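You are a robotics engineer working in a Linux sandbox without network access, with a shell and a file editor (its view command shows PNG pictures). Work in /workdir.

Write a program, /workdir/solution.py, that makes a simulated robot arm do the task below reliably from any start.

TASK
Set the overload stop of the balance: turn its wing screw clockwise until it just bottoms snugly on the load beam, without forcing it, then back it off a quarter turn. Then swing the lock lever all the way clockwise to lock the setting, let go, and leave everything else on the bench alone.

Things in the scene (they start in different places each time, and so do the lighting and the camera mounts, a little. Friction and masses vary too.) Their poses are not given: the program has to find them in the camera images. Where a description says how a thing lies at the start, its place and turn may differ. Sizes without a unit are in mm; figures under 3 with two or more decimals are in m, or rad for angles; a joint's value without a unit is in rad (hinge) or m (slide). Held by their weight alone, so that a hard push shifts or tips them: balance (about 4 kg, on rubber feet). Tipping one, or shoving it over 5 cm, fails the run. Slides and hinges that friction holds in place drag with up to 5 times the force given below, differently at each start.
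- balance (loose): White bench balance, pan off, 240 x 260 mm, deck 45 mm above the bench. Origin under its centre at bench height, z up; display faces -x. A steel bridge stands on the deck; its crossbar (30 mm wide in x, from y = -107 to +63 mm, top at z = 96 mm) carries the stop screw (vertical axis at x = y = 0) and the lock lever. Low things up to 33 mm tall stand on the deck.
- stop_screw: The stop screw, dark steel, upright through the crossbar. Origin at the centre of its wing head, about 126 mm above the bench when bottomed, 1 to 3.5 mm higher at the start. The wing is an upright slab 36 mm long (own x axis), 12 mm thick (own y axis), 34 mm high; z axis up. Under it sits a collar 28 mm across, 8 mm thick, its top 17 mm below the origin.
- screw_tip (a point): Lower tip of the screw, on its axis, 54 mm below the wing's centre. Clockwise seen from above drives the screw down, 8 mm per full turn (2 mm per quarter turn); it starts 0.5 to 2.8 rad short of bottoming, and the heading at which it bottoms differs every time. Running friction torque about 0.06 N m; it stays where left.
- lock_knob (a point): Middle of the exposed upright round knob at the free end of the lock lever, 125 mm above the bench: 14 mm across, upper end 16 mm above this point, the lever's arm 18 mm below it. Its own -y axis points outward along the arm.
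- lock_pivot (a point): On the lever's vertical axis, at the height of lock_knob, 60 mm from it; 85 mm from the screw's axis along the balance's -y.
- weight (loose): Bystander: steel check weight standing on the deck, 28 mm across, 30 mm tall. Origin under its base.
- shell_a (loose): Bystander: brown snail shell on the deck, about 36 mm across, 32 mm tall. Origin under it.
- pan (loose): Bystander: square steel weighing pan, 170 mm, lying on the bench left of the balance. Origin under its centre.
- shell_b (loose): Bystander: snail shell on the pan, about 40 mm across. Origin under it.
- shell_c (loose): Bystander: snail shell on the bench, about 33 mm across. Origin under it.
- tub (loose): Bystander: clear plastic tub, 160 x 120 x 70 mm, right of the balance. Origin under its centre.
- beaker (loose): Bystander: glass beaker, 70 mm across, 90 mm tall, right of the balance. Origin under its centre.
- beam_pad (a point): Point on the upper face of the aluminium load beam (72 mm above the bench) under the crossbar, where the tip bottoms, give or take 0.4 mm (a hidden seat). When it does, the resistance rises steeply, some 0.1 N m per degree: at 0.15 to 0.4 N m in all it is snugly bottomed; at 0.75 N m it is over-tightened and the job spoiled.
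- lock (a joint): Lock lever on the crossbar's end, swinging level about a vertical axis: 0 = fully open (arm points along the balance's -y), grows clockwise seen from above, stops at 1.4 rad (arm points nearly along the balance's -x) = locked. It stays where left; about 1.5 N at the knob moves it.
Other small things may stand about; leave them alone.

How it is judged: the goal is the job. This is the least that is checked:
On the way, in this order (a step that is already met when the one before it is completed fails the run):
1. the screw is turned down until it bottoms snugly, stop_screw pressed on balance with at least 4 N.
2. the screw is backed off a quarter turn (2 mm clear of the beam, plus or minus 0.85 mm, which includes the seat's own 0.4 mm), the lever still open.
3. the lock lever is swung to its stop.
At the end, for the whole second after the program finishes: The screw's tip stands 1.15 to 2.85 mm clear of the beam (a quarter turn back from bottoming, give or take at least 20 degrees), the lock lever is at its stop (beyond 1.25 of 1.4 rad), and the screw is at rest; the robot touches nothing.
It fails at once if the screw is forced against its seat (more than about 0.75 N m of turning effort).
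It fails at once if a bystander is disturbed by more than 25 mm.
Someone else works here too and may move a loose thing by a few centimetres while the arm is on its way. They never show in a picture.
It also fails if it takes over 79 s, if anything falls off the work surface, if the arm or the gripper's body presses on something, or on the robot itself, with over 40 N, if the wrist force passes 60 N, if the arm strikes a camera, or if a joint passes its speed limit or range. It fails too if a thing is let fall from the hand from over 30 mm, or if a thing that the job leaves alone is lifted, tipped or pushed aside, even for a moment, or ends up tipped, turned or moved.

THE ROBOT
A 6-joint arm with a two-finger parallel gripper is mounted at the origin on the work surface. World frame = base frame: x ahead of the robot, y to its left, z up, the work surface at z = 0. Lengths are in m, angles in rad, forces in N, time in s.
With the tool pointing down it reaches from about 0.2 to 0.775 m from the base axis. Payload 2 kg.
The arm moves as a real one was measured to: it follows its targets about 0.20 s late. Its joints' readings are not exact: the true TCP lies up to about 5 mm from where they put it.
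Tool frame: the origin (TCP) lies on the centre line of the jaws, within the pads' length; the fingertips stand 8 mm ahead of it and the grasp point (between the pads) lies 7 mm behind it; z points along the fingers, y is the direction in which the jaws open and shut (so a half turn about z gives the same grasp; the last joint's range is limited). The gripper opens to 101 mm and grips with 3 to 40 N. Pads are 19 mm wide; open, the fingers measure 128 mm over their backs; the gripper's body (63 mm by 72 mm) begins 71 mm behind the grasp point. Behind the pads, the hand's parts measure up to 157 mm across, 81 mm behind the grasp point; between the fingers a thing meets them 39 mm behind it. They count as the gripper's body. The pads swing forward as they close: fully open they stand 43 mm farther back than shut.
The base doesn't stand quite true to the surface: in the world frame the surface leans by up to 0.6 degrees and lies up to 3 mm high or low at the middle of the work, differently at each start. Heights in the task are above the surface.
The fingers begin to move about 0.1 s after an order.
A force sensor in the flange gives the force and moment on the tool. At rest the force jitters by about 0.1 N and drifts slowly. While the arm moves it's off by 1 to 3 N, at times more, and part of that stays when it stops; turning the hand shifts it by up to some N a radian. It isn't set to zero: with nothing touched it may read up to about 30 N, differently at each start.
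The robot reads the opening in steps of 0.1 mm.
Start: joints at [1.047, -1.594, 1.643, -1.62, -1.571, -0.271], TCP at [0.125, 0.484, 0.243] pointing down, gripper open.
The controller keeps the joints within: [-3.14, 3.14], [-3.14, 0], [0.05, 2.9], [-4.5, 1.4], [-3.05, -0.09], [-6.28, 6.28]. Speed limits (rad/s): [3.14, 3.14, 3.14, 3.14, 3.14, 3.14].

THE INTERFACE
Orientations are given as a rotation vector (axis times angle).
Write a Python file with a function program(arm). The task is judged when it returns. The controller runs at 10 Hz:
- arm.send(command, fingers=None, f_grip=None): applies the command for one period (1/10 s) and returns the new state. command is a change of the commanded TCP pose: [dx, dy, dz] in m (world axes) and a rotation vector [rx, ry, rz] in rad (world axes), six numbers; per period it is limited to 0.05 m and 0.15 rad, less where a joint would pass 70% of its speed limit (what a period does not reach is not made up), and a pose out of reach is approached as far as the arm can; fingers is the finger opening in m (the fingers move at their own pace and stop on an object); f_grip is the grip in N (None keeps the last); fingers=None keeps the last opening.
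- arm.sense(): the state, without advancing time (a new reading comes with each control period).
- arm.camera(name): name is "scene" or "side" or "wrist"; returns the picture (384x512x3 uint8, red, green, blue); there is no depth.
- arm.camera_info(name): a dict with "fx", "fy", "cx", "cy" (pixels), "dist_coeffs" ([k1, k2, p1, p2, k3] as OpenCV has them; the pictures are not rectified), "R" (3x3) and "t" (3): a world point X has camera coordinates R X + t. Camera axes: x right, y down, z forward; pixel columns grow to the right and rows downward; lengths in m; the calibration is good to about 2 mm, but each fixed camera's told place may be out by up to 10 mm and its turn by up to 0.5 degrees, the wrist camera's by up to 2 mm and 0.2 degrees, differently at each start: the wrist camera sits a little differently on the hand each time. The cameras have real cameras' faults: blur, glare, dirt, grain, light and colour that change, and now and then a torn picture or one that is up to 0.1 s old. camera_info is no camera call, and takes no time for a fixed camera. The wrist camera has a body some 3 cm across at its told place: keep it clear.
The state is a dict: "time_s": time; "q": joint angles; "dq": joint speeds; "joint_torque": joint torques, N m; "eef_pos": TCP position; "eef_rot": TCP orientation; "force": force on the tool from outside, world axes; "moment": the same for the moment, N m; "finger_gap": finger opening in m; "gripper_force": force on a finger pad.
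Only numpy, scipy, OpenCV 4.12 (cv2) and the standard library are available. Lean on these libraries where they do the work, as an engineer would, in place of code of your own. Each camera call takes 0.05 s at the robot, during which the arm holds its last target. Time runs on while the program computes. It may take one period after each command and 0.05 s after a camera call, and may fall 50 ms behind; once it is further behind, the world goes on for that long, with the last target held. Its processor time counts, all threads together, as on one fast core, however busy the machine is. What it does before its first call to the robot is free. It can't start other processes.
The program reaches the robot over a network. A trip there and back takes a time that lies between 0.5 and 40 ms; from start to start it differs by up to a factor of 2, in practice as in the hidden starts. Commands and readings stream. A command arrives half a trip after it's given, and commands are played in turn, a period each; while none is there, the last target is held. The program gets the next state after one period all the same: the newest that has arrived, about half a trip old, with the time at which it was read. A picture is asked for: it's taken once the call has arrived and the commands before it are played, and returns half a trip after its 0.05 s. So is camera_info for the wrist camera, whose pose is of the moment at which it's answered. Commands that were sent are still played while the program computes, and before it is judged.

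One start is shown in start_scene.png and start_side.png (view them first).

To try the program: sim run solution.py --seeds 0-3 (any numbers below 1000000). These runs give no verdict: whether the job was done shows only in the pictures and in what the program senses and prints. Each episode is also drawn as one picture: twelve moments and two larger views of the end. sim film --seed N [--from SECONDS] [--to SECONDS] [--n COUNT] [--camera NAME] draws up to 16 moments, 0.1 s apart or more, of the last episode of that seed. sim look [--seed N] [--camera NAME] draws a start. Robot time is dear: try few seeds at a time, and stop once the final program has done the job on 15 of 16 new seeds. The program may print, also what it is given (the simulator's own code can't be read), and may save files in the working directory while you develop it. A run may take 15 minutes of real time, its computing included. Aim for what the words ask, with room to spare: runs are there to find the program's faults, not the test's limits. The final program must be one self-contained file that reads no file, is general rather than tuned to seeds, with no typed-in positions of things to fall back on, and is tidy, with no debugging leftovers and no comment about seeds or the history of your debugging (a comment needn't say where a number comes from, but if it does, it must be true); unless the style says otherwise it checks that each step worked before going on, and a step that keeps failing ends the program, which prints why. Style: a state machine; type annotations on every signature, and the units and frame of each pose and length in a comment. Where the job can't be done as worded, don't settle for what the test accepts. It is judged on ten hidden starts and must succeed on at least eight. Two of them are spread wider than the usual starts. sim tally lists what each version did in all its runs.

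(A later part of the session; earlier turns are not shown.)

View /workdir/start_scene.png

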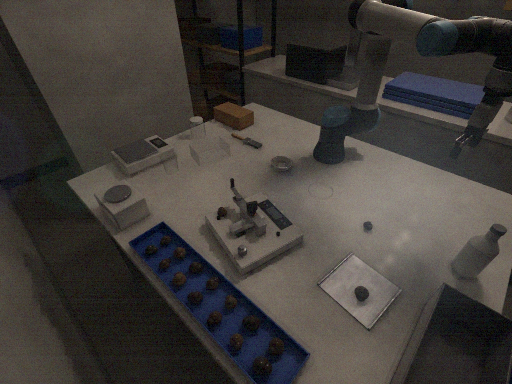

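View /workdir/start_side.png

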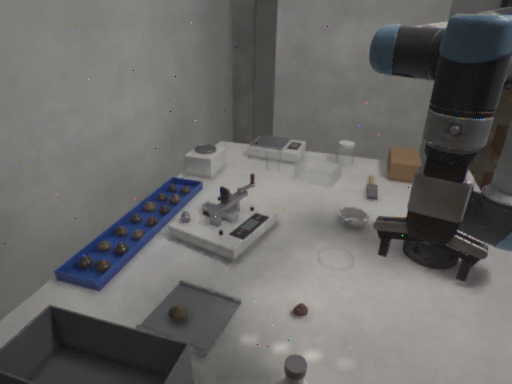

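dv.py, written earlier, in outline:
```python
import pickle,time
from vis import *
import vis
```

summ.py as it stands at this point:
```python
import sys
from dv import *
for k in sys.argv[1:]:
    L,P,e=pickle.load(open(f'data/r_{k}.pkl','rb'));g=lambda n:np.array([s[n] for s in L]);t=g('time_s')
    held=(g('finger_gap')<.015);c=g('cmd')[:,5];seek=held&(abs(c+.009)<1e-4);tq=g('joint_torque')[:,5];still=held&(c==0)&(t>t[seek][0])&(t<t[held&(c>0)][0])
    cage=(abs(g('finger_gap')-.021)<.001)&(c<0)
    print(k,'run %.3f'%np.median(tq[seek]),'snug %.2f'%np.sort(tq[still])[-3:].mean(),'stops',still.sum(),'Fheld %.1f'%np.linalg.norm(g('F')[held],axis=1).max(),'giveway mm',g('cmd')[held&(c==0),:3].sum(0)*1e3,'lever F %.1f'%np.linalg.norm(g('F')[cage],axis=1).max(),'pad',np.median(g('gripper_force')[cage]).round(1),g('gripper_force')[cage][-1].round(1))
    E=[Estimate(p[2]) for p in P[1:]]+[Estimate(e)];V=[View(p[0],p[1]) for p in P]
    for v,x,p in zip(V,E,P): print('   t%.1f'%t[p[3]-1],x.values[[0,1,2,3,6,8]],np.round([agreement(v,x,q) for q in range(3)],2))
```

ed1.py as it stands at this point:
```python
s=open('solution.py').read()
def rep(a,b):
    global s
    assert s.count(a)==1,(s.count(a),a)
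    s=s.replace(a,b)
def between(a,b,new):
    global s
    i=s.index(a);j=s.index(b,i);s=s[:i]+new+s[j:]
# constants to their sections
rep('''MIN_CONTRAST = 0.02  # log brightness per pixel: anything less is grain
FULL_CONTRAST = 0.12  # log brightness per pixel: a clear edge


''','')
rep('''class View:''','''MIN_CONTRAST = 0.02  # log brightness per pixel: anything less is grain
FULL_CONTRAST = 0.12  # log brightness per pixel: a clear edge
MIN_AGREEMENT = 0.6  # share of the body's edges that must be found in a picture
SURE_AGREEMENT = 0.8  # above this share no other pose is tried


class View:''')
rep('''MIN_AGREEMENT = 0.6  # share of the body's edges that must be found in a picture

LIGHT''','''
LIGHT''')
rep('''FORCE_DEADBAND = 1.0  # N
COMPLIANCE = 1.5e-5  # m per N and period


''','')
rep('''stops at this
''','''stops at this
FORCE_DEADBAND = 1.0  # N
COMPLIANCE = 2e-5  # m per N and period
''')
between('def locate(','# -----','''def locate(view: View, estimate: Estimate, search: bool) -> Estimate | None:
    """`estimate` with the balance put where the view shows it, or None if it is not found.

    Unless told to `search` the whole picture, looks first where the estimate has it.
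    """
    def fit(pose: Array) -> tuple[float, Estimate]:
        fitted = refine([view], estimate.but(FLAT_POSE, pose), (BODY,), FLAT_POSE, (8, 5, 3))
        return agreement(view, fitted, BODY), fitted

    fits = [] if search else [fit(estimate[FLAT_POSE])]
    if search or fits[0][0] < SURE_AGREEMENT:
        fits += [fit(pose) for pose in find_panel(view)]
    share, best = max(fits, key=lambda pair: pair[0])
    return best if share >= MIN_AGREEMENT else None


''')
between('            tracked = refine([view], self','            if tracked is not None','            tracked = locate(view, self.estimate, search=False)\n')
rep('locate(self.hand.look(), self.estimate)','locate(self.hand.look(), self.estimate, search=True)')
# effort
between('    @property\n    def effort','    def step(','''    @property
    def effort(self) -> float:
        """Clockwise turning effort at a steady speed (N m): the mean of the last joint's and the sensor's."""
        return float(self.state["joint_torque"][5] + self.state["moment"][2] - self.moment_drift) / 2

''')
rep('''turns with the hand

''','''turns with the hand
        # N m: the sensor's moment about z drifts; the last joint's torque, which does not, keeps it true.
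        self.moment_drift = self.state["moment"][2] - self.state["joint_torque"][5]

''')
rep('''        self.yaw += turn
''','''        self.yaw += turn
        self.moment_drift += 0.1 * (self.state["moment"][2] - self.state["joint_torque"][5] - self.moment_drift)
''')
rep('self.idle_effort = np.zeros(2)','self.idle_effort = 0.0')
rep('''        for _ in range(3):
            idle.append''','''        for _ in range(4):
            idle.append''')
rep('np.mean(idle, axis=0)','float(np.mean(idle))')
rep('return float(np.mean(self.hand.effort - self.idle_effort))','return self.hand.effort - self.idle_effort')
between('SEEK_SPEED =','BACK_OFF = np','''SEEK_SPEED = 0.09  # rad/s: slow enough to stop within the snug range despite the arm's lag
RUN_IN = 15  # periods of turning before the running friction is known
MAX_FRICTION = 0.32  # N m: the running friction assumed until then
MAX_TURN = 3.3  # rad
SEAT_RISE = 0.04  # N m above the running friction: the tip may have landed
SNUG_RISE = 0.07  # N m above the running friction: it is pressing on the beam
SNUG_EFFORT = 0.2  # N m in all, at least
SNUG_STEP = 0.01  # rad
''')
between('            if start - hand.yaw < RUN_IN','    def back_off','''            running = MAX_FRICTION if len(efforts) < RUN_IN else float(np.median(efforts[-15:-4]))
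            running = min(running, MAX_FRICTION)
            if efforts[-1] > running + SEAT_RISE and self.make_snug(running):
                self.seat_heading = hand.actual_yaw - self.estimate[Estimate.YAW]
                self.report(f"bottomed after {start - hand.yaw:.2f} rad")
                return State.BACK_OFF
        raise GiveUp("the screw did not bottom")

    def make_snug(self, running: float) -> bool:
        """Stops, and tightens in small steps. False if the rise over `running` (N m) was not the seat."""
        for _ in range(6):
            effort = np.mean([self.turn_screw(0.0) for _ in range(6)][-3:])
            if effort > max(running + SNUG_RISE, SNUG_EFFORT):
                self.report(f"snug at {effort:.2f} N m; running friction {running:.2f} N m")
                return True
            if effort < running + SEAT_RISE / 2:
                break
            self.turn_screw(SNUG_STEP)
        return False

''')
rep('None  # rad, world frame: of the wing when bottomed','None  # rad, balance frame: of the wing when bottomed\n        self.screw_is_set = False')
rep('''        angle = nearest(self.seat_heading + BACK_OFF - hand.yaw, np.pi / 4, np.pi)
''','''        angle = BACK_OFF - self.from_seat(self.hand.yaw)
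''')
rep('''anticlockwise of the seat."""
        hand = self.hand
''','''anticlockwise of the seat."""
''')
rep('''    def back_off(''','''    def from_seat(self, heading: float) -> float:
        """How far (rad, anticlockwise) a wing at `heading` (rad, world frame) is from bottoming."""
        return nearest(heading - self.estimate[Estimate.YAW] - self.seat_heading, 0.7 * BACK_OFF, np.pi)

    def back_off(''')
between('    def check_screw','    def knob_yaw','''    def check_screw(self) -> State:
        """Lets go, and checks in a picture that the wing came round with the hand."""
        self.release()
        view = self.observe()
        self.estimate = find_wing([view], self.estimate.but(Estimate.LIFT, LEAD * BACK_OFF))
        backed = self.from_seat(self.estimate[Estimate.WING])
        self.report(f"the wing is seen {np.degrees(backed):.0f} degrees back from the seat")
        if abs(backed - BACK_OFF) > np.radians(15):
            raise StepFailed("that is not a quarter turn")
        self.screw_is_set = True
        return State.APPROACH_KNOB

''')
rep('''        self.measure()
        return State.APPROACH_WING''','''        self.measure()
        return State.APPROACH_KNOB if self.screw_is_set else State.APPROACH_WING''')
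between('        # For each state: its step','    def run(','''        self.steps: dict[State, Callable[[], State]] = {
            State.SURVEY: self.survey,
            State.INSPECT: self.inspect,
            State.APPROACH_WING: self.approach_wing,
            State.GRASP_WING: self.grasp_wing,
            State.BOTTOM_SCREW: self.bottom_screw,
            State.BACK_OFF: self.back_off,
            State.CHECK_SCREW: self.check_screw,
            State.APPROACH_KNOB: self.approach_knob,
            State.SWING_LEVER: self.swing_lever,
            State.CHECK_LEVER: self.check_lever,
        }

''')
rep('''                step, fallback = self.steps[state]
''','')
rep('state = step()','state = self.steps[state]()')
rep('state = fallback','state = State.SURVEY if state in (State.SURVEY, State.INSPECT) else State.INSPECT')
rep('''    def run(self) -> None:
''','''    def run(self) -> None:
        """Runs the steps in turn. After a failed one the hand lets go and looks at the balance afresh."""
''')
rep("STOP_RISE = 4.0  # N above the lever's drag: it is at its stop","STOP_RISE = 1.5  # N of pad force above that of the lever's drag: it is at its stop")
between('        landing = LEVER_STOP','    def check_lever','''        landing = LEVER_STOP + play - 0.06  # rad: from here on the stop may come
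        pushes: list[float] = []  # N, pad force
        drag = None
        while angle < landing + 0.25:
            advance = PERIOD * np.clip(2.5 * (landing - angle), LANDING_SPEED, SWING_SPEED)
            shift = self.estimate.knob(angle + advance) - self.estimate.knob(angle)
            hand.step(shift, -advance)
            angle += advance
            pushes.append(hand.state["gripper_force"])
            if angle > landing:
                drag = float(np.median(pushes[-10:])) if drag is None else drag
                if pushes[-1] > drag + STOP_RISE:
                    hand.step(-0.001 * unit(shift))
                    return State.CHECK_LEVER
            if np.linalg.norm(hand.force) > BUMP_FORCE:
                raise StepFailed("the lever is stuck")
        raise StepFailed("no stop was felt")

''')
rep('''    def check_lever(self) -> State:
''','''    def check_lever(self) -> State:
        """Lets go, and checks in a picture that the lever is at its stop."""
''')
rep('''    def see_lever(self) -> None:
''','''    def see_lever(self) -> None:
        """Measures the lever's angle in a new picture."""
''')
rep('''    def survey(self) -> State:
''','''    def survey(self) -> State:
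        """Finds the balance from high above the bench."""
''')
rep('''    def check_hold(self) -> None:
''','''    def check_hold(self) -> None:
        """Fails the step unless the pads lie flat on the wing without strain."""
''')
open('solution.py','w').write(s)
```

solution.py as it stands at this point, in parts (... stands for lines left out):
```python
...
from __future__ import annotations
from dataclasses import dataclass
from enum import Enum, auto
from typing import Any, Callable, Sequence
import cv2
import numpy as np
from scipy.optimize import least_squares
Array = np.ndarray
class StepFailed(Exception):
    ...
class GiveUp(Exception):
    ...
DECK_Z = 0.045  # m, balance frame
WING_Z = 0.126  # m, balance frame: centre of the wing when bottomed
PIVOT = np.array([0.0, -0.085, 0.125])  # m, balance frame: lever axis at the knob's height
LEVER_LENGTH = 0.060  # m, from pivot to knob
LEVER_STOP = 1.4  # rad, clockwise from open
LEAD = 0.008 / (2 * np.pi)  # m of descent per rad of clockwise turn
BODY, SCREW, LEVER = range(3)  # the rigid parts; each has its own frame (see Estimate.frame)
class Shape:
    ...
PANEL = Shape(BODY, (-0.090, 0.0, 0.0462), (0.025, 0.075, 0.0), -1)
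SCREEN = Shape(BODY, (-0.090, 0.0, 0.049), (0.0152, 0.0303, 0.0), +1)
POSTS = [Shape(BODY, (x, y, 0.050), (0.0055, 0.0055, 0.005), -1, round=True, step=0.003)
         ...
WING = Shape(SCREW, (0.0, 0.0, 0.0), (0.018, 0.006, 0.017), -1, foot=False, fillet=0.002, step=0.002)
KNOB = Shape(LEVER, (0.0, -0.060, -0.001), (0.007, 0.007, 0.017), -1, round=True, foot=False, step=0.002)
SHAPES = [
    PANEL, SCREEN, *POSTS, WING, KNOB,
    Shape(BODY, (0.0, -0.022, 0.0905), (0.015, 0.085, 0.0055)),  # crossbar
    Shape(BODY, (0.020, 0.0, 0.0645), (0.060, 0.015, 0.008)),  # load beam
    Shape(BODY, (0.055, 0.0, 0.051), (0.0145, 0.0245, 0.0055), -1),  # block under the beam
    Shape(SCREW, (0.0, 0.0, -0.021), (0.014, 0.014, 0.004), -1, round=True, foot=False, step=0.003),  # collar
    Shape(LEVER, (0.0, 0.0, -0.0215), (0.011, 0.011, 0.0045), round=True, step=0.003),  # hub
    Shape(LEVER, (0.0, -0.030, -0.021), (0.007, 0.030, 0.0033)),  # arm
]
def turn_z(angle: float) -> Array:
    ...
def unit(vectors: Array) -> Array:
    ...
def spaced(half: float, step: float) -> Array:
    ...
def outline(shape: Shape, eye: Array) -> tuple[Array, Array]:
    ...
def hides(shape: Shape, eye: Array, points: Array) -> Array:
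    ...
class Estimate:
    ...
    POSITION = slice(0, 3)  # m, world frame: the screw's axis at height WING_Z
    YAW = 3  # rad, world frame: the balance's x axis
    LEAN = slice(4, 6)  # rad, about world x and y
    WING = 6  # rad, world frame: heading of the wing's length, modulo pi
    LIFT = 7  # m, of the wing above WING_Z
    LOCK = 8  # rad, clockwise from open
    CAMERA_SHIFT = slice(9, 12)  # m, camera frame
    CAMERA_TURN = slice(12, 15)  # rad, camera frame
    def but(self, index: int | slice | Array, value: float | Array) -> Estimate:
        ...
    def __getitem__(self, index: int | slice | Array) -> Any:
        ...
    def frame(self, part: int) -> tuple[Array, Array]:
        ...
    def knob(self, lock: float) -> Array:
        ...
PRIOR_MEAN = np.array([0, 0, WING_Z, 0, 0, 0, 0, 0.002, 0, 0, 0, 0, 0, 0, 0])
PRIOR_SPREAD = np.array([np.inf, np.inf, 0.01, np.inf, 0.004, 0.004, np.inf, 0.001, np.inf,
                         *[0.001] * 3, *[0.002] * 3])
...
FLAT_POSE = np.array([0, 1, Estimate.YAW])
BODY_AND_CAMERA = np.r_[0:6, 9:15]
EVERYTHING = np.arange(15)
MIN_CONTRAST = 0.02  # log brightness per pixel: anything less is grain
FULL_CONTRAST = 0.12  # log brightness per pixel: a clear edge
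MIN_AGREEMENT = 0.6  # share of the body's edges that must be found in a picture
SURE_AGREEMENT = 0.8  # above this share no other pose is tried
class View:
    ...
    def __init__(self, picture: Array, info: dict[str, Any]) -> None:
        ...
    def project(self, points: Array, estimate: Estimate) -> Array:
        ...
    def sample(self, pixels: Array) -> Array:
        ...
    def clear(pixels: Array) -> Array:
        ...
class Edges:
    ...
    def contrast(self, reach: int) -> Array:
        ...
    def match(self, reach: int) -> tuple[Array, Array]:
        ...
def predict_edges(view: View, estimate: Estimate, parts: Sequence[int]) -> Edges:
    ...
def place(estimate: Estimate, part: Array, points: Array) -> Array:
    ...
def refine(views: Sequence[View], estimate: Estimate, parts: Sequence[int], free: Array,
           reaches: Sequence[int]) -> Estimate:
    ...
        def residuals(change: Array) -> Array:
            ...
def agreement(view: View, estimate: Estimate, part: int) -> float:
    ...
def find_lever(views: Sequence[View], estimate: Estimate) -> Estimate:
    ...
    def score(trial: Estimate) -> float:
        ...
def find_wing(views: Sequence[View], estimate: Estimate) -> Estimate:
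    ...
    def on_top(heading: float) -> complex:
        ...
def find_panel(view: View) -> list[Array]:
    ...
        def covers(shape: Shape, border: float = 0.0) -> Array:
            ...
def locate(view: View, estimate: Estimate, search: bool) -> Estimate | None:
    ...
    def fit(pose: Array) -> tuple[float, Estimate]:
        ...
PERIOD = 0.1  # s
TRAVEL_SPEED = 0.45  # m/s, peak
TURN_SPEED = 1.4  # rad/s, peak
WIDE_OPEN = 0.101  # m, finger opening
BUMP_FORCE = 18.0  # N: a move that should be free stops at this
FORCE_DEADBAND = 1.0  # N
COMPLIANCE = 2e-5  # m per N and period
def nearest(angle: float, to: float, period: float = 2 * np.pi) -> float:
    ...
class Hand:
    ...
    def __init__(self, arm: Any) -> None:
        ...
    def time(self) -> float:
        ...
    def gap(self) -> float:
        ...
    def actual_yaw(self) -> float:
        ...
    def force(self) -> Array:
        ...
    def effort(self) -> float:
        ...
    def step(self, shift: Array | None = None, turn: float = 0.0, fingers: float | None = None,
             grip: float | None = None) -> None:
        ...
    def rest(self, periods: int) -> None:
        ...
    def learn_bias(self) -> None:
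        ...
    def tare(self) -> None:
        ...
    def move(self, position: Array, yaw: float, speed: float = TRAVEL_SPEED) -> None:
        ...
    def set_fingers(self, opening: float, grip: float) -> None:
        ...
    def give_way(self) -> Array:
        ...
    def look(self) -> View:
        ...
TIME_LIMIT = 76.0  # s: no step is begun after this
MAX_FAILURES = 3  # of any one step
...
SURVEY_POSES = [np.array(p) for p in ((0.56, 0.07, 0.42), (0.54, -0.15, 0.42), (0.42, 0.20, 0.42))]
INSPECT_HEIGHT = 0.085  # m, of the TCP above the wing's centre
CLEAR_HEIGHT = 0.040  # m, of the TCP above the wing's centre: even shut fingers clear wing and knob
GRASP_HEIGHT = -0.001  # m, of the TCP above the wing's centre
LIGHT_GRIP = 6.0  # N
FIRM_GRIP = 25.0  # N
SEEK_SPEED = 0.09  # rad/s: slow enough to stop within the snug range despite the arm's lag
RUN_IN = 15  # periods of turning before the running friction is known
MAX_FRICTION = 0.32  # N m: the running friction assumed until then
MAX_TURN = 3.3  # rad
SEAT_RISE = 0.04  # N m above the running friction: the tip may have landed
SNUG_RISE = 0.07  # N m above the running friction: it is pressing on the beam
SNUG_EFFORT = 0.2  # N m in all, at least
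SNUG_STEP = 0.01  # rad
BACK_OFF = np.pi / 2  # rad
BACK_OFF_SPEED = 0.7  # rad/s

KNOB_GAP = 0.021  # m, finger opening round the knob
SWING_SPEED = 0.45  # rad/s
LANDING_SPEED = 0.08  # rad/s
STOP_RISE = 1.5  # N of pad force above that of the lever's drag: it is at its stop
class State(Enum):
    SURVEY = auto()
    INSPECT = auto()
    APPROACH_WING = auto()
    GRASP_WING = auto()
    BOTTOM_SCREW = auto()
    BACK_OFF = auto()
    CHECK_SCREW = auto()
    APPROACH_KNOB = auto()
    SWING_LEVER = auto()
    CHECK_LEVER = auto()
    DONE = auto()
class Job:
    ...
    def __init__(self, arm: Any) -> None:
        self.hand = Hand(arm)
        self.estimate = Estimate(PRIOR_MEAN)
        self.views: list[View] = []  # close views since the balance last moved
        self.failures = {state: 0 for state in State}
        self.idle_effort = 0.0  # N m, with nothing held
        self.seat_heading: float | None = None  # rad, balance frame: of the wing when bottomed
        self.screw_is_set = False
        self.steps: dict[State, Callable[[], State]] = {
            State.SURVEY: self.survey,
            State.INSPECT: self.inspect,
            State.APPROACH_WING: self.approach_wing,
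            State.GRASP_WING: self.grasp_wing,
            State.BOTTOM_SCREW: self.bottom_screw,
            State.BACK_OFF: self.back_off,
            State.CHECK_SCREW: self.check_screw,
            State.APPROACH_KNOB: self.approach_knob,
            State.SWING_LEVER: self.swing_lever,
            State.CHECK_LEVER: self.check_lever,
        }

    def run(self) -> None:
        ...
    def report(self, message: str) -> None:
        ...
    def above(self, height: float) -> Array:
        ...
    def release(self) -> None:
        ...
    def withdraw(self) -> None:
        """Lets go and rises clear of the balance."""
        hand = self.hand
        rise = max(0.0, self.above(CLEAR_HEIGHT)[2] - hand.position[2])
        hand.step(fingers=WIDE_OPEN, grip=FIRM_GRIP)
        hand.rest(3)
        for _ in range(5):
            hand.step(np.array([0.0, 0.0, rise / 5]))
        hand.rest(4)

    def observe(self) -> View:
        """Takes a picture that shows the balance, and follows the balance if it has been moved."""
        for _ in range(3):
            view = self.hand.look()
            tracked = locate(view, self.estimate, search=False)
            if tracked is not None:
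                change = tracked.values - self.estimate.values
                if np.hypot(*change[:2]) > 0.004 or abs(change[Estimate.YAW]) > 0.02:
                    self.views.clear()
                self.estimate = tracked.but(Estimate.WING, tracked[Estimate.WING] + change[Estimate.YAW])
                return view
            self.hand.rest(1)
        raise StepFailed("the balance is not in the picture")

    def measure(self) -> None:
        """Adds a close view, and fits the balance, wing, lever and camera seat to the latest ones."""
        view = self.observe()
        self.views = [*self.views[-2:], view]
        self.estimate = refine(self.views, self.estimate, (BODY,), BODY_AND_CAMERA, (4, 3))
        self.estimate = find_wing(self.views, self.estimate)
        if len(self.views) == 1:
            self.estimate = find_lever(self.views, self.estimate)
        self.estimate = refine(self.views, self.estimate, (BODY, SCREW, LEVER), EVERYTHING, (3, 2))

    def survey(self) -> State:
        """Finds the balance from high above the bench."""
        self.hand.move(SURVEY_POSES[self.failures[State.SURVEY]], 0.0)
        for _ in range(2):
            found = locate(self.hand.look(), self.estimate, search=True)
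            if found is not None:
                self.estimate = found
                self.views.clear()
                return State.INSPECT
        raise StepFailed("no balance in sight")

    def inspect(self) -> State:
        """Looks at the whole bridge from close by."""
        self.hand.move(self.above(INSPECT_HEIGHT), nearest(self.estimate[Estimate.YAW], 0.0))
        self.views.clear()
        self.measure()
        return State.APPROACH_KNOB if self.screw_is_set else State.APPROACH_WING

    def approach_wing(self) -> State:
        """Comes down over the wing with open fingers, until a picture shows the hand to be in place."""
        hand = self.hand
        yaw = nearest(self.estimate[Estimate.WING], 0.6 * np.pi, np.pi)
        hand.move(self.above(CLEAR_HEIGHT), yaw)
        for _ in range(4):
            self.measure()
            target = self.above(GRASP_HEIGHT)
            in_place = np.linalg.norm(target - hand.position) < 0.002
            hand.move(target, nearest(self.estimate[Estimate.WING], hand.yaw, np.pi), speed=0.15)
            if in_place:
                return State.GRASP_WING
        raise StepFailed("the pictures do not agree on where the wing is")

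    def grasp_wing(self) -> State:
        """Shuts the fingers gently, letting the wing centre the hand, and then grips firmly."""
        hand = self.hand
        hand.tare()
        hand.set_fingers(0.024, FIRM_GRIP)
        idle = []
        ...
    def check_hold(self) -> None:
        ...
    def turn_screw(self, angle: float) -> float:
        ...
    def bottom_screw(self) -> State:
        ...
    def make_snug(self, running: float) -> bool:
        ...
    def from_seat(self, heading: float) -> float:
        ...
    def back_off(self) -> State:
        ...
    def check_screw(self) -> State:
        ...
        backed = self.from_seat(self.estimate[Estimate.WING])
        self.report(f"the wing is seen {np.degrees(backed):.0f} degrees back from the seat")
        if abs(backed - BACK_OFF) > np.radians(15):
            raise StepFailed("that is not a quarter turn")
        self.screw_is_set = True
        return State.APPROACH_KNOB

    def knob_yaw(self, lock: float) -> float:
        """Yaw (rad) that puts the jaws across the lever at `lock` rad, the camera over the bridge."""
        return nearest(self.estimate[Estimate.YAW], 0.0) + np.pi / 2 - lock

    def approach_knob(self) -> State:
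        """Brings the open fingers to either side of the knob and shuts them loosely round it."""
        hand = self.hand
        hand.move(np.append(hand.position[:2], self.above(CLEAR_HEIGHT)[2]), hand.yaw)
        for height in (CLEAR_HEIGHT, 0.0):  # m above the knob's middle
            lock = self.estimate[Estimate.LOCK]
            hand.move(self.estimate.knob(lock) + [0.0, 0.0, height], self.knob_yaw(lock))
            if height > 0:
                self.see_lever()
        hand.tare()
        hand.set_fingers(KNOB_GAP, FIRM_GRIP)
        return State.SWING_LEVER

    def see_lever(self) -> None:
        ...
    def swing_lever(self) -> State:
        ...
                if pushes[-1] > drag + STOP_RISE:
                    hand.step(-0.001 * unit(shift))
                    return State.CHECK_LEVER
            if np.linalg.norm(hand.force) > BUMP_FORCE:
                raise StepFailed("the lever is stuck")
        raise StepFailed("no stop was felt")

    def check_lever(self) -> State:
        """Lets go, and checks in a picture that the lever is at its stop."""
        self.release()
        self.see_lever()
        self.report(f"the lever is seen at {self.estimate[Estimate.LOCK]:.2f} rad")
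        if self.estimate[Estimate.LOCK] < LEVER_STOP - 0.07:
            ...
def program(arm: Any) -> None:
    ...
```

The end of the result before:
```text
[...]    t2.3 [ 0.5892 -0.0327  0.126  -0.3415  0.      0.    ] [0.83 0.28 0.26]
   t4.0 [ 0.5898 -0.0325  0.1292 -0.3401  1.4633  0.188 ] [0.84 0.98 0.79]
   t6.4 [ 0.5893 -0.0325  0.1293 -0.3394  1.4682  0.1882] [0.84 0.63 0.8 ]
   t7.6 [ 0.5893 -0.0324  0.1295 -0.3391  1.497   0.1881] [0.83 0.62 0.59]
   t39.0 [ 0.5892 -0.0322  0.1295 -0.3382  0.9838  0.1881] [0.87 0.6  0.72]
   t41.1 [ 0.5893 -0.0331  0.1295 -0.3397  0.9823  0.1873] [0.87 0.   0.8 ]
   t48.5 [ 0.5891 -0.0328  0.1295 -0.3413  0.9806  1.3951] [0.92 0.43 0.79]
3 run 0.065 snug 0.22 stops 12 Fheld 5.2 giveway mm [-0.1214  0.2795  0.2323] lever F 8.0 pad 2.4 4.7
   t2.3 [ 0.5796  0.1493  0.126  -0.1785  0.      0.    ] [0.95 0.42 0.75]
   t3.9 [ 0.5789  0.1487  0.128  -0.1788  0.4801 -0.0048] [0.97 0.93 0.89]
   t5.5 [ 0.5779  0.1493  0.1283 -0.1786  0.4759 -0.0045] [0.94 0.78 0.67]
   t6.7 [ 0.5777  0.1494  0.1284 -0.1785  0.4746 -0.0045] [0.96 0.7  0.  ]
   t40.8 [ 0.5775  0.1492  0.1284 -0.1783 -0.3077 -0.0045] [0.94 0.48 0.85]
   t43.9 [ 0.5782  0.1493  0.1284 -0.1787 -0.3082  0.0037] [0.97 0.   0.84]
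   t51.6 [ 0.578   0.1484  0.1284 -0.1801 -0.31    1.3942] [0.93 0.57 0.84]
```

```bash
cd /workdir; cat > t2.py <<'E'
from dv import *
import collections,sys
rng=np.random.default_rng(0);C=collections.Counter()
for k in sys.argv[1:]:
    L,P,e=pickle.load(open(f'data/r_{k}.pkl','rb'))
    E=[Estimate(p[2]) for p in P[1:]]+[Estimate(e)]
    for j,(p,x) in enumerate(zip(P,E)):
        v=View(p[0],p[1])
        for n in range(14):
            a=rng.uniform(0,6.3);r=rng.uniform(.005,.05)
            if n<6:a=x[3]+np.pi/2*n
            y=locate(v,x.but(FLAT_POSE,x[FLAT_POSE]+[r*np.cos(a),r*np.sin(a),0 if n<8 else rng.uniform(-.2,.2)]),False)
            res='none' if y is None else 'ok' if np.abs(y[:2]-x[:2]).max()<.002 and abs(nearest(y[3],x[3])-x[3])<.02 else 'WRONG'
            C[j,res]+=1
            if res=='WRONG':print(k,j,y[:4]-x[:4],agreement(v,y,0))
        if j<2:
          for n in range(4):
            im=cv2.GaussianBlur(p[0].astype('f4'),(0,0),1.2)*.5
            yy,xx=np.mgrid[:384,:512];c=v.project(x.frame(0)[1]+rng.uniform(-.08,.08,3)*[1,1,0],x)
            im+=60*np.exp(-((xx-c[0])**2+(yy-c[1])**2)/2/60**2)[...,None]
            w=View(np.clip(im+rng.normal(0,5,im.shape),0,255).astype('u1'),p[1])
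            y=locate(w,Estimate(PRIOR_MEAN) if j==0 else x,j==0)
            if y is None: print('deg none',k,j,agreement(w,x,0));continue
            z=find_lever([w],find_wing([w],y))
            print('deg',k,j,(y[:4]-x[:4]),round(agreement(w,y,0),2),round(nearest(z[6]-x[6],0,np.pi),2) if j else '',round(z[8]-x[8],2) if j else '')
print(sorted(C.items()))
E
OMP_NUM_THREADS=1 python3 t2.py 0 1 2 3
```

```text
deg 0 0 [0.     0.0002 0.     0.0007] 0.83  
deg 0 0 [-0.     -0.      0.      0.0018] 0.82  
deg 0 0 [-0.0001  0.0001  0.      0.0026] 0.83  
deg 0 0 [ 0.0001  0.0002  0.     -0.001 ] 0.81  
deg 0 1 [ 0.     -0.0001  0.     -0.    ] 0.85 0.02 0.0
deg 0 1 [-0.     -0.0001  0.     -0.0003] 0.82 0.04 0.0
deg 0 1 [-0.     -0.      0.     -0.0005] 0.83 -0.1 0.0
deg 0 1 [ 0. -0.  0.  0.] 0.83 -0.03 0.0
deg 1 0 [0.0001 0.     0.     0.0005] 0.82  
deg 1 0 [0.     0.0005 0.     0.0036] 0.79  
deg 1 0 [ 0.0002 -0.0001  0.      0.0006] 0.8  
deg 1 0 [ 0.0002 -0.      0.      0.0011] 0.81  
deg 1 1 [ 0.0001 -0.0001  0.      0.0005] 0.84 -0.06 0.01
deg 1 1 [ 0.     -0.0001  0.     -0.    ] 0.85 -0.05 0.01
deg 1 1 [ 0.     -0.0001  0.      0.0006] 0.87 -0.05 0.01
deg 1 1 [ 0.0001 -0.0001  0.      0.0005] 0.85 -0.03 0.01
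deg 2 0 [ 0.     -0.      0.      0.0002] 0.76  
deg 2 0 [0.0001 0.0001 0.     0.0002] 0.76  
deg 2 0 [ 0.     -0.      0.     -0.0015] 0.79  
deg 2 0 [ 0.0001 -0.0002  0.     -0.0019] 0.78  
deg 2 1 [0.     0.     0.     0.0011] 0.81 0.13 -0.01
deg 2 1 [ 0.0001  0.      0.     -0.0003] 0.79 -0.03 -0.01
deg 2 1 [0. 0. 0. 0.] 0.8 0.12 -0.01
deg 2 1 [ 0.0001 -0.      0.     -0.0001] 0.8 0.09 -0.01
deg 3 0 [ 0.0001  0.      0.     -0.0004] 0.86  
deg 3 0 [ 0.0002 -0.0002  0.      0.0005] 0.86  
deg 3 0 [ 0.0001 -0.0001  0.      0.001 ] 0.85  
deg 3 0 [ 0.0002 -0.0002  0.     -0.0002] 0.85  
deg 3 1 [0.0001 0.     0.     0.    ] 0.89 -0.1 0.0
deg 3 1 [ 0.0001  0.      0.     -0.0002] 0.89 -0.06 0.0
deg 3 1 [0.0001 0.0001 0.     0.0002] 0.88 0.02 0.0
deg 3 1 [0.0001 0.0001 0.     0.0001] 0.89 -0.04 0.0
[((0, 'ok'), 56), ((1, 'ok'), 56), ((2, 'ok'), 56), ((3, 'ok'), 56), ((4, 'ok'), 56), ((5, 'ok'), 56), ((6, 'ok'), 56)]
```

```bash
cd /workdir; cat > ed2.py <<'E'
exec(open('ed1.py').read().split('# constants to')[0])
rep('SNUG_EFFORT = 0.2 ','SNUG_EFFORT = 0.22 ')
rep('''> 0.02:
                    self.views.clear()''','''> 0.02:
                    self.report(f"the balance has been moved by {np.hypot(*change[:2]) * 1000:.0f} mm")
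                    self.views.clear()''')
rep('''    def measure(self) -> None:
        """Adds a close view, and fits the balance, wing, lever and camera seat to the latest ones."""
        view = self.observe()
''','''    def measure(self, view: View) -> None:
        """Adds a close view, and fits the balance, wing, lever and camera seat to the latest ones."""
''')
rep('''        if len(self.views) == 1:
            self.estimate = find_lever(self.views, self.estimate)
''','')
rep('''        self.views.clear()
        self.measure()
''','''        self.views.clear()
        view = self.observe()
        self.estimate = find_lever([view], self.estimate)
        self.measure(view)
''')
rep('            self.measure()\n','            self.measure(self.observe())\n')
rep('''                self.estimate = found
                self.views.clear()
''','''                self.estimate = found
''')
rep('''        hand = self.hand
        yaw = nearest(self.estimate[Estimate.WING], 0.6''','''        hand = self.hand
        # Of the two grasps, take the one that leaves the last joint room to turn either way.
        yaw = nearest(self.estimate[Estimate.WING], 0.6''')
rep('''        for height in (CLEAR_HEIGHT, 0.0):  # m above the knob's middle
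            lock = self.estimate[Estimate.LOCK]
            hand.move(self.estimate.knob(lock) + [0.0, 0.0, height], self.knob_yaw(lock))
            if height > 0:
                self.see_lever()
''','''        self.move_to_knob(CLEAR_HEIGHT)
        self.see_lever()
        self.move_to_knob(0.0)
''')
between('    def knob_yaw','    def approach_knob','''    def move_to_knob(self, height: float) -> None:
        """Moves `height` m above the knob's middle, jaws across the lever and camera towards its pivot."""
        lock = self.estimate[Estimate.LOCK]
        yaw = nearest(self.estimate[Estimate.YAW], 0.0) + np.pi / 2 - lock
        self.hand.move(self.estimate.knob(lock) + [0.0, 0.0, height], yaw)

''')
open('solution.py','w').write(s)
E
python3 ed2.py
cat > inj.py <<'E'

def once(name,f):
    o=getattr(Job,name);n=[0]
    def w(self,*a):
        n[0]+=1;return f(self,o,n[0],*a)
    setattr(Job,name,w)
def shifted(self,o,n):
    if n==1:
        self.estimate=self.estimate.but(FLAT_POSE,self.estimate[FLAT_POSE]+[.025,-.025,.1])
    return o(self)
once('approach_wing',shifted)
def off(self,o,n):
    if n==1: self.hand.move(self.hand.position+[.002,.002,0],self.hand.yaw+.15)
    return o(self)
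once('grasp_wing',off)
def short(self,o,n):
    if n==1:
        for _ in range(15): self.turn_screw(-.06)
        for _ in range(4): self.turn_screw(0)
        return State.CHECK_SCREW
    return o(self)
once('back_off',short)
def lev(self,o,n):
    if n==1: raise StepFailed('injected')
    return o(self)
once('check_lever',lev)
E
cat solution.py inj.py wrap.py > dev.py; cp solution.py vis.py; sim run dev.py --seeds 2; python3 summ.py 4; sed -n '/the hand$/,$p' solution.py
```

```text
seed 2: ran (73.31 s, 1.51 s of it while the program computed)
  peaks (forces smoothed over 0.04 s; joint_speed as a share of its limit): {'wrist_N': 14.04, 'joint_speed': 0.44}
  printed:
    [ 7.2 s] the balance has been moved by 211 mm
    [ 9.8 s] the balance has been moved by 181 mm
    [35.6 s] snug at 0.23 N m; running friction 0.07 N m
    [35.6 s] bottomed after 1.58 rad
    [38.4 s] the wing is seen 51 degrees back from the seat
    [38.4 s] CHECK_SCREW failed: that is not a quarter turn
    [52.5 s] the wing is seen 87 degrees back from the seat
    [61.9 s] CHECK_LEVER failed: injected
    [70.5 s] the lever is seen at 1.39 rad
    [70.5 s] the stop is set and locked
    log 4
seed 2 drawn, picture: /workdir/pics/film_9_2.png
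1 run
4 run 0.071 snug 0.24 stops 12 Fheld 13.5 giveway mm [-0.4218 -1.6982  1.1601] lever F 9.1 pad 2.8 2.4
   t2.3 [ 0.5492 -0.0099  0.126  -0.3355  0.      0.    ] [0.91 0.5  0.32]
   t3.9 [ 0.5744 -0.0342  0.1278 -0.2335 -0.5519  0.261 ] [0.18 0.17 0.06]
   t7.2 [ 0.3814  0.0502  0.1272  2.8083 -0.6545  0.261 ] [1. 0. 0.]
   t9.8 [ 0.5508 -0.0096  0.1291 -0.3365 -0.5492  0.261 ] [1. 0. 0.]
   t12.1 [ 0.551  -0.009   0.1279 -0.333  -0.639   0.2654] [0.93 0.48 0.71]
   t38.4 [ 0.5506 -0.0093  0.1279 -0.3334 -1.1777  0.2654] [0.91 0.42 0.64]
   t42.5 [ 0.5493 -0.0093  0.1277 -0.3339 -1.0971  0.264 ] [0.95 0.65 0.86]
   t45.3 [ 0.5502 -0.0092  0.1273 -0.334  -1.1562  0.2634] [0.91 0.79 0.58]
   t46.5 [ 0.5501 -0.0092  0.1274 -0.3337 -1.151   0.263 ] [0.91 0.57 0.68]
   t52.5 [ 0.5502 -0.0089  0.1274 -0.3341 -0.5479  0.263 ] [0.94 0.71 0.64]
   t55.5 [ 0.5505 -0.0101  0.1274 -0.3334 -0.5473  0.269 ] [0.96 0.   0.78]
   t64.3 [ 0.5495 -0.009   0.128  -0.3332 -0.4369  1.4037] [0.91 0.83 0.81]
   t66.4 [ 0.5496 -0.01    0.128  -0.3331 -0.4367  1.3917] [0.89 0.3  0.79]
   t70.5 [ 0.5496 -0.0098  0.128  -0.3343 -0.4379  1.3927] [0.93 0.35 0.76]
# --------------------------------------------------------------------------- the hand

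PERIOD = 0.1  # s
TRAVEL_SPEED = 0.45  # m/s, peak
TURN_SPEED = 1.4  # rad/s, peak
WIDE_OPEN = 0.101  # m, finger opening
BUMP_FORCE = 18.0  # N: a move that should be free stops at this
FORCE_DEADBAND = 1.0  # N
COMPLIANCE = 2e-5  # m per N and period


def nearest(angle: float, to: float, period: float = 2 * np.pi) -> float:
    """`angle` plus the multiple of `period` that brings it closest to `to` (rad)."""
    return float(angle + period * np.round((to - angle) / period))


class Hand:
    """The arm as a downward hand with a commanded pose and a zeroed force sensor."""

    def __init__(self, arm: Any) -> None:
        self.arm = arm
        self.state = arm.sense()
        self.yaw = 0.0  # rad, world frame, commanded
        self.yaw = self.actual_yaw
        self.position = np.array(self.state["eef_pos"])  # m, world frame, commanded
        self.unloaded = [(self.yaw, self.state["force"])]  # yaw and reading with nothing touched
        self.fixed_bias = np.array(self.state["force"])  # N, world frame
        self.turning_bias = np.zeros(3)  # N, turns with the hand
        # N m: the sensor's moment about z drifts; the last joint's torque, which does not, keeps it true.
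        self.moment_drift = self.state["moment"][2] - self.state["joint_torque"][5]

    @property
    def time(self) -> float:
        return self.state["time_s"]

    @property
    def gap(self) -> float:
        """Finger opening, m."""
        return self.state["finger_gap"]

    @property
    def actual_yaw(self) -> float:
        """Measured yaw (rad, world frame), on the same turn as the commanded one."""
        rotation = cv2.Rodrigues(np.array(self.state["eef_rot"]))[0]
        return nearest(np.arctan2(rotation[1, 0], rotation[0, 0]), self.yaw)

    @property
    def force(self) -> Array:
        """Force on the hand from outside (N, world frame)."""
        return self.state["force"] - self.fixed_bias - turn_z(self.actual_yaw) @ self.turning_bias

    @property
    def effort(self) -> float:
        """Clockwise turning effort at a steady speed (N m): the mean of the last joint's and the sensor's."""
        return float(self.state["joint_torque"][5] + self.state["moment"][2] - self.moment_drift) / 2

    def step(self, shift: Array | None = None, turn: float = 0.0, fingers: float | None = None,
             grip: float | None = None) -> None:
        """One period: moves by `shift` (m, world frame) and `turn` (rad, anticlockwise from above)."""
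        shift = np.zeros(3) if shift is None else shift
        self.state = self.arm.send(np.r_[shift, 0.0, 0.0, turn], fingers, grip)
        self.position = self.position + shift
        self.yaw += turn
        self.moment_drift += 0.1 * (self.state["moment"][2] - self.state["joint_torque"][5] - self.moment_drift)

    def rest(self, periods: int) -> None:
        for _ in range(periods):
            self.step()

    def learn_bias(self) -> None:
        """Fits the sensor's bias, part fixed and part turning with the hand, to the unloaded readings."""
        design = np.vstack([np.hstack([np.eye(3), turn_z(yaw)[:, :2]]) for yaw, _ in self.unloaded])
        readings = np.concatenate([force for _, force in self.unloaded])
        bias = np.linalg.solve(design.T @ design + np.diag([0, 0, 0, 0.1, 0.1]), design.T @ readings)
        self.fixed_bias, self.turning_bias = bias[:3], np.append(bias[3:], 0.0)

    def tare(self) -> None:
        """Takes the present force as zero; nothing may be touched."""
        self.fixed_bias = self.fixed_bias + self.force

    def move(self, position: Array, yaw: float, speed: float = TRAVEL_SPEED) -> None:
        """Moves through free space to `position` (m, world frame) and `yaw` (rad), and settles."""
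        shift, turn = position - self.position, yaw - self.yaw
        cruise = max(np.linalg.norm(shift) / speed, abs(turn) / TURN_SPEED)  # s at peak speed
        ramp = int(np.clip(np.ceil(np.sqrt(cruise) * 4), 1, 4))  # periods
        shares = np.convolve(np.ones(max(1, int(np.ceil(cruise / PERIOD)))), np.ones(ramp))
        for share in np.r_[shares / shares.sum(), np.zeros(10)]:
            self.step(share * shift, share * turn)
            if np.linalg.norm(self.force) > BUMP_FORCE:
                self.step(self.state["eef_pos"] - self.position)
                raise GiveUp("the hand met something on its way")
            self.unloaded.append((self.actual_yaw, self.state["force"]))
            self.learn_bias()
            if share == 0 and np.abs(self.state["dq"]).max() < 0.01:
                break
        if np.linalg.norm(self.state["eef_pos"] - position) > 0.002 or abs(self.actual_yaw - yaw) > 0.02:
            self.position, self.yaw = np.array(self.state["eef_pos"]), self.actual_yaw
            raise StepFailed("the arm did not reach its target")

    def set_fingers(self, opening: float, grip: float) -> None:
        """Opens or shuts the fingers to `opening` (m) in free space."""
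        for _ in range(25):
            self.step(fingers=opening, grip=grip)
            if abs(self.gap - opening) < 0.002:
                return
            if np.linalg.norm(self.force) > BUMP_FORCE:
                break
        raise StepFailed(f"the fingers stopped at {self.gap * 1000:.0f} mm")

    def give_way(self) -> Array:
        """A small shift (m, world frame) that relieves the force on the hand."""
        force = self.force
        excess = force - np.clip(force, -FORCE_DEADBAND, FORCE_DEADBAND)
        return np.clip(COMPLIANCE * excess, -0.0005, 0.0005)

    def look(self) -> View:
        return View(self.arm.camera("wrist"), self.arm.camera_info("wrist"))


# --------------------------------------------------------------------------- the job

TIME_LIMIT = 76.0  # s: no step is begun after this
MAX_FAILURES = 3  # of any one step

# Places to search the bench from: TCP position in m, world frame.
SURVEY_POSES = [np.array(p) for p in ((0.56, 0.07, 0.42), (0.54, -0.15, 0.42), (0.42, 0.20, 0.42))]
INSPECT_HEIGHT = 0.085  # m, of the TCP above the wing's centre
CLEAR_HEIGHT = 0.040  # m, of the TCP above the wing's centre: even shut fingers clear wing and knob
GRASP_HEIGHT = -0.001  # m, of the TCP above the wing's centre

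LIGHT_GRIP = 6.0  # N
FIRM_GRIP = 25.0  # N
SEEK_SPEED = 0.09  # rad/s: slow enough to stop within the snug range despite the arm's lag
RUN_IN = 15  # periods of turning before the running friction is known
MAX_FRICTION = 0.32  # N m: the running friction assumed until then
MAX_TURN = 3.3  # rad
SEAT_RISE = 0.04  # N m above the running friction: the tip may have landed
SNUG_RISE = 0.07  # N m above the running friction: it is pressing on the beam
SNUG_EFFORT = 0.22  # N m in all, at least
SNUG_STEP = 0.01  # rad
BACK_OFF = np.pi / 2  # rad
BACK_OFF_SPEED = 0.7  # rad/s

KNOB_GAP = 0.021  # m, finger opening round the knob
SWING_SPEED = 0.45  # rad/s
LANDING_SPEED = 0.08  # rad/s
STOP_RISE = 1.5  # N of pad force above that of the lever's drag: it is at its stop


class State(Enum):
    SURVEY = auto()
    INSPECT = auto()
    APPROACH_WING = auto()
    GRASP_WING = auto()
    BOTTOM_SCREW = auto()
    BACK_OFF = auto()
    CHECK_SCREW = auto()
    APPROACH_KNOB = auto()
    SWING_LEVER = auto()
    CHECK_LEVER = auto()
    DONE = auto()


class Job:
    """The state machine. Each step checks its own effect and returns the next state."""

    def __init__(self, arm: Any) -> None:
        self.hand = Hand(arm)
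        self.estimate = Estimate(PRIOR_MEAN)
        self.views: list[View] = []  # close views since the balance last moved
        self.failures = {state: 0 for state in State}
        self.idle_effort = 0.0  # N m, with nothing held
        self.seat_heading: float | None = None  # rad, balance frame: of the wing when bottomed
        self.screw_is_set = False
        self.steps: dict[State, Callable[[], State]] = {
            State.SURVEY: self.survey,
            State.INSPECT: self.inspect,
            State.APPROACH_WING: self.approach_wing,
            State.GRASP_WING: self.grasp_wing,
            State.BOTTOM_SCREW: self.bottom_screw,
            State.BACK_OFF: self.back_off,
            State.CHECK_SCREW: self.check_screw,
            State.APPROACH_KNOB: self.approach_knob,
            State.SWING_LEVER: self.swing_lever,
            State.CHECK_LEVER: self.check_lever,
        }

    def run(self) -> None:
        """Runs the steps in turn. After a failed one the hand lets go and looks at the balance afresh."""
        state = State.SURVEY
        try:
            while state is not State.DONE:
                if self.hand.time > TIME_LIMIT:
                    raise GiveUp("out of time")
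                try:
                    state = self.steps[state]()
                except StepFailed as failure:
                    self.report(f"{state.name} failed: {failure}")
                    self.failures[state] += 1
                    if self.failures[state] >= MAX_FAILURES:
                        raise GiveUp("the step keeps failing") from failure
                    self.withdraw()
                    state = State.SURVEY if state in (State.SURVEY, State.INSPECT) else State.INSPECT
            self.report("the stop is set and locked")
        except GiveUp as reason:
            self.report(f"stopped in {state.name}: {reason}")
        self.withdraw()

    def report(self, message: str) -> None:
        print(f"[{self.hand.time:4.1f} s] {message}")

    def above(self, height: float) -> Array:
        """The point (m, world frame) `height` m above the wing's centre."""
        return self.estimate.frame(SCREW)[1] + [0.0, 0.0, height]

    def release(self) -> None:
        """Opens the fingers wide, which also draws their tips back above the wing and the knob."""
        self.hand.set_fingers(WIDE_OPEN, FIRM_GRIP)

    def withdraw(self) -> None:
        """Lets go and rises clear of the balance."""
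        hand = self.hand
        rise = max(0.0, self.above(CLEAR_HEIGHT)[2] - hand.position[2])
        hand.step(fingers=WIDE_OPEN, grip=FIRM_GRIP)
        hand.rest(3)
        for _ in range(5):
            hand.step(np.array([0.0, 0.0, rise / 5]))
        hand.rest(4)

    def observe(self) -> View:
        """Takes a picture that shows the balance, and follows the balance if it has been moved."""
        for _ in range(3):
            view = self.hand.look()
            tracked = locate(view, self.estimate, search=False)
            if tracked is not None:
                change = tracked.values - self.estimate.values
                if np.hypot(*change[:2]) > 0.004 or abs(change[Estimate.YAW]) > 0.02:
                    self.report(f"the balance has been moved by {np.hypot(*change[:2]) * 1000:.0f} mm")
                    self.views.clear()
                self.estimate = tracked.but(Estimate.WING, tracked[Estimate.WING] + change[Estimate.YAW])
                return view
            self.hand.rest(1)
        raise StepFailed("the balance is not in the picture")

    def measure(self, view: View) -> None:
        """Adds a close view, and fits the balance, wing, lever and camera seat to the latest ones."""
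        self.views = [*self.views[-2:], view]
        self.estimate = refine(self.views, self.estimate, (BODY,), BODY_AND_CAMERA, (4, 3))
        self.estimate = find_wing(self.views, self.estimate)
        self.estimate = refine(self.views, self.estimate, (BODY, SCREW, LEVER), EVERYTHING, (3, 2))

    def survey(self) -> State:
        """Finds the balance from high above the bench."""
        self.hand.move(SURVEY_POSES[self.failures[State.SURVEY]], 0.0)
        for _ in range(2):
            found = locate(self.hand.look(), self.estimate, search=True)
            if found is not None:
                self.estimate = found
                return State.INSPECT
        raise StepFailed("no balance in sight")

    def inspect(self) -> State:
        """Looks at the whole bridge from close by."""
        self.hand.move(self.above(INSPECT_HEIGHT), nearest(self.estimate[Estimate.YAW], 0.0))
        self.views.clear()
        view = self.observe()
        self.estimate = find_lever([view], self.estimate)
        self.measure(view)
        return State.APPROACH_KNOB if self.screw_is_set else State.APPROACH_WING

    def approach_wing(self) -> State:
        """Comes down over the wing with open fingers, until a picture shows the hand to be in place."""
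        hand = self.hand
        # Of the two grasps, take the one that leaves the last joint room to turn either way.
        yaw = nearest(self.estimate[Estimate.WING], 0.6 * np.pi, np.pi)
        hand.move(self.above(CLEAR_HEIGHT), yaw)
        for _ in range(4):
            self.measure(self.observe())
            target = self.above(GRASP_HEIGHT)
            in_place = np.linalg.norm(target - hand.position) < 0.002
            hand.move(target, nearest(self.estimate[Estimate.WING], hand.yaw, np.pi), speed=0.15)
            if in_place:
                return State.GRASP_WING
        raise StepFailed("the pictures do not agree on where the wing is")

    def grasp_wing(self) -> State:
        """Shuts the fingers gently, letting the wing centre the hand, and then grips firmly."""
        hand = self.hand
        hand.tare()
        hand.set_fingers(0.024, FIRM_GRIP)
        idle = []
        for _ in range(4):
            idle.append(hand.effort)
            hand.step(grip=LIGHT_GRIP)
        self.idle_effort = float(np.mean(idle))
        for grip, periods in ((LIGHT_GRIP, 10), (FIRM_GRIP, 6)):
            for _ in range(periods):
                hand.step(hand.give_way(), fingers=0.0, grip=grip)
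        self.check_hold()
        return State.BOTTOM_SCREW if self.seat_heading is None else State.BACK_OFF

    def check_hold(self) -> None:
        """Fails the step unless the pads lie flat on the wing without strain."""
        if abs(self.hand.gap - 2 * WING.half[1]) > 0.004:
            raise StepFailed(f"the fingers are {self.hand.gap * 1000:.1f} mm apart, not flat on the wing")
        if np.linalg.norm(self.hand.force) > BUMP_FORCE:
            raise StepFailed("the hand is straining against the screw")

    def turn_screw(self, angle: float) -> float:
        """One period: follows the thread by `angle` rad clockwise. Returns the clockwise effort, N m."""
        self.hand.step(self.hand.give_way() - [0.0, 0.0, LEAD * angle], -angle)
        self.check_hold()
        return self.hand.effort - self.idle_effort

    def bottom_screw(self) -> State:
        """Turns clockwise until the effort rises above the running friction, then creeps on until snug."""
        hand = self.hand
        start = hand.yaw
        efforts: list[float] = []
        while start - hand.yaw < MAX_TURN and hand.time < TIME_LIMIT:
            efforts.append(self.turn_screw(SEEK_SPEED * PERIOD))
            running = MAX_FRICTION if len(efforts) < RUN_IN else float(np.median(efforts[-15:-4]))
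            running = min(running, MAX_FRICTION)
            if efforts[-1] > running + SEAT_RISE and self.make_snug(running):
                self.seat_heading = hand.actual_yaw - self.estimate[Estimate.YAW]
                self.report(f"bottomed after {start - hand.yaw:.2f} rad")
                return State.BACK_OFF
        raise GiveUp("the screw did not bottom")

    def make_snug(self, running: float) -> bool:
        """Stops, and tightens in small steps. False if the rise over `running` (N m) was not the seat."""
        for _ in range(6):
            effort = np.mean([self.turn_screw(0.0) for _ in range(6)][-3:])
            if effort > max(running + SNUG_RISE, SNUG_EFFORT):
                self.report(f"snug at {effort:.2f} N m; running friction {running:.2f} N m")
                return True
            if effort < running + SEAT_RISE / 2:
                break
            self.turn_screw(SNUG_STEP)
        return False

    def from_seat(self, heading: float) -> float:
        """How far (rad, anticlockwise) a wing at `heading` (rad, world frame) is from bottoming."""
        return nearest(heading - self.estimate[Estimate.YAW] - self.seat_heading, 0.7 * BACK_OFF, np.pi)

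    def back_off(self) -> State:
        """Turns the held wing to a quarter turn anticlockwise of the seat."""
        angle = BACK_OFF - self.from_seat(self.hand.yaw)
        shares = np.convolve(np.ones(1 + int(abs(angle) / (BACK_OFF_SPEED * PERIOD))), np.ones(4))
        for share in np.r_[shares / shares.sum(), np.zeros(4)]:
            self.turn_screw(-share * angle)
        return State.CHECK_SCREW

    def check_screw(self) -> State:
        """Lets go, and checks in a picture that the wing came round with the hand."""
        self.release()
        view = self.observe()
        self.estimate = find_wing([view], self.estimate.but(Estimate.LIFT, LEAD * BACK_OFF))
        backed = self.from_seat(self.estimate[Estimate.WING])
        self.report(f"the wing is seen {np.degrees(backed):.0f} degrees back from the seat")
        if abs(backed - BACK_OFF) > np.radians(15):
            raise StepFailed("that is not a quarter turn")
        self.screw_is_set = True
        return State.APPROACH_KNOB

    def move_to_knob(self, height: float) -> None:
        """Moves `height` m above the knob's middle, jaws across the lever and camera towards its pivot."""
        lock = self.estimate[Estimate.LOCK]
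        yaw = nearest(self.estimate[Estimate.YAW], 0.0) + np.pi / 2 - lock
        self.hand.move(self.estimate.knob(lock) + [0.0, 0.0, height], yaw)

    def approach_knob(self) -> State:
        """Brings the open fingers to either side of the knob and shuts them loosely round it."""
        hand = self.hand
        hand.move(np.append(hand.position[:2], self.above(CLEAR_HEIGHT)[2]), hand.yaw)
        self.move_to_knob(CLEAR_HEIGHT)
        self.see_lever()
        self.move_to_knob(0.0)
        hand.tare()
        hand.set_fingers(KNOB_GAP, FIRM_GRIP)
        return State.SWING_LEVER

    def see_lever(self) -> None:
        """Measures the lever's angle in a new picture."""
        view = self.observe()
        self.estimate = find_lever([view], self.estimate)
        self.estimate = refine([view], self.estimate, (BODY, LEVER), np.append(FLAT_POSE, Estimate.LOCK), (3, 2))
        if agreement(view, self.estimate, LEVER) < 0.35:
            raise StepFailed("the lever is not to be made out")

    def swing_lever(self) -> State:
        """Pushes the knob round with the trailing pad until the force rises at the stop."""
        hand = self.hand
        play = (hand.gap / 2 - KNOB.half[0]) / LEVER_LENGTH  # rad by which the hand leads the lever
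        angle = self.estimate[Estimate.LOCK]  # rad, of the hand along the knob's arc
        landing = LEVER_STOP + play - 0.06  # rad: from here on the stop may come
        pushes: list[float] = []  # N, pad force
        drag = None
        while angle < landing + 0.25:
            advance = PERIOD * np.clip(2.5 * (landing - angle), LANDING_SPEED, SWING_SPEED)
            shift = self.estimate.knob(angle + advance) - self.estimate.knob(angle)
            hand.step(shift, -advance)
            angle += advance
            pushes.append(hand.state["gripper_force"])
            if angle > landing:
                drag = float(np.median(pushes[-10:])) if drag is None else drag
                if pushes[-1] > drag + STOP_RISE:
                    hand.step(-0.001 * unit(shift))
                    return State.CHECK_LEVER
            if np.linalg.norm(hand.force) > BUMP_FORCE:
                raise StepFailed("the lever is stuck")
        raise StepFailed("no stop was felt")

    def check_lever(self) -> State:
        """Lets go, and checks in a picture that the lever is at its stop."""
        self.release()
        self.see_lever()
        self.report(f"the lever is seen at {self.estimate[Estimate.LOCK]:.2f} rad")
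        if self.estimate[Estimate.LOCK] < LEVER_STOP - 0.07:
            raise StepFailed("the lever is short of its stop")
        return State.DONE


def program(arm: Any) -> None:
    cv2.setNumThreads(1)
    Job(arm).run()
```

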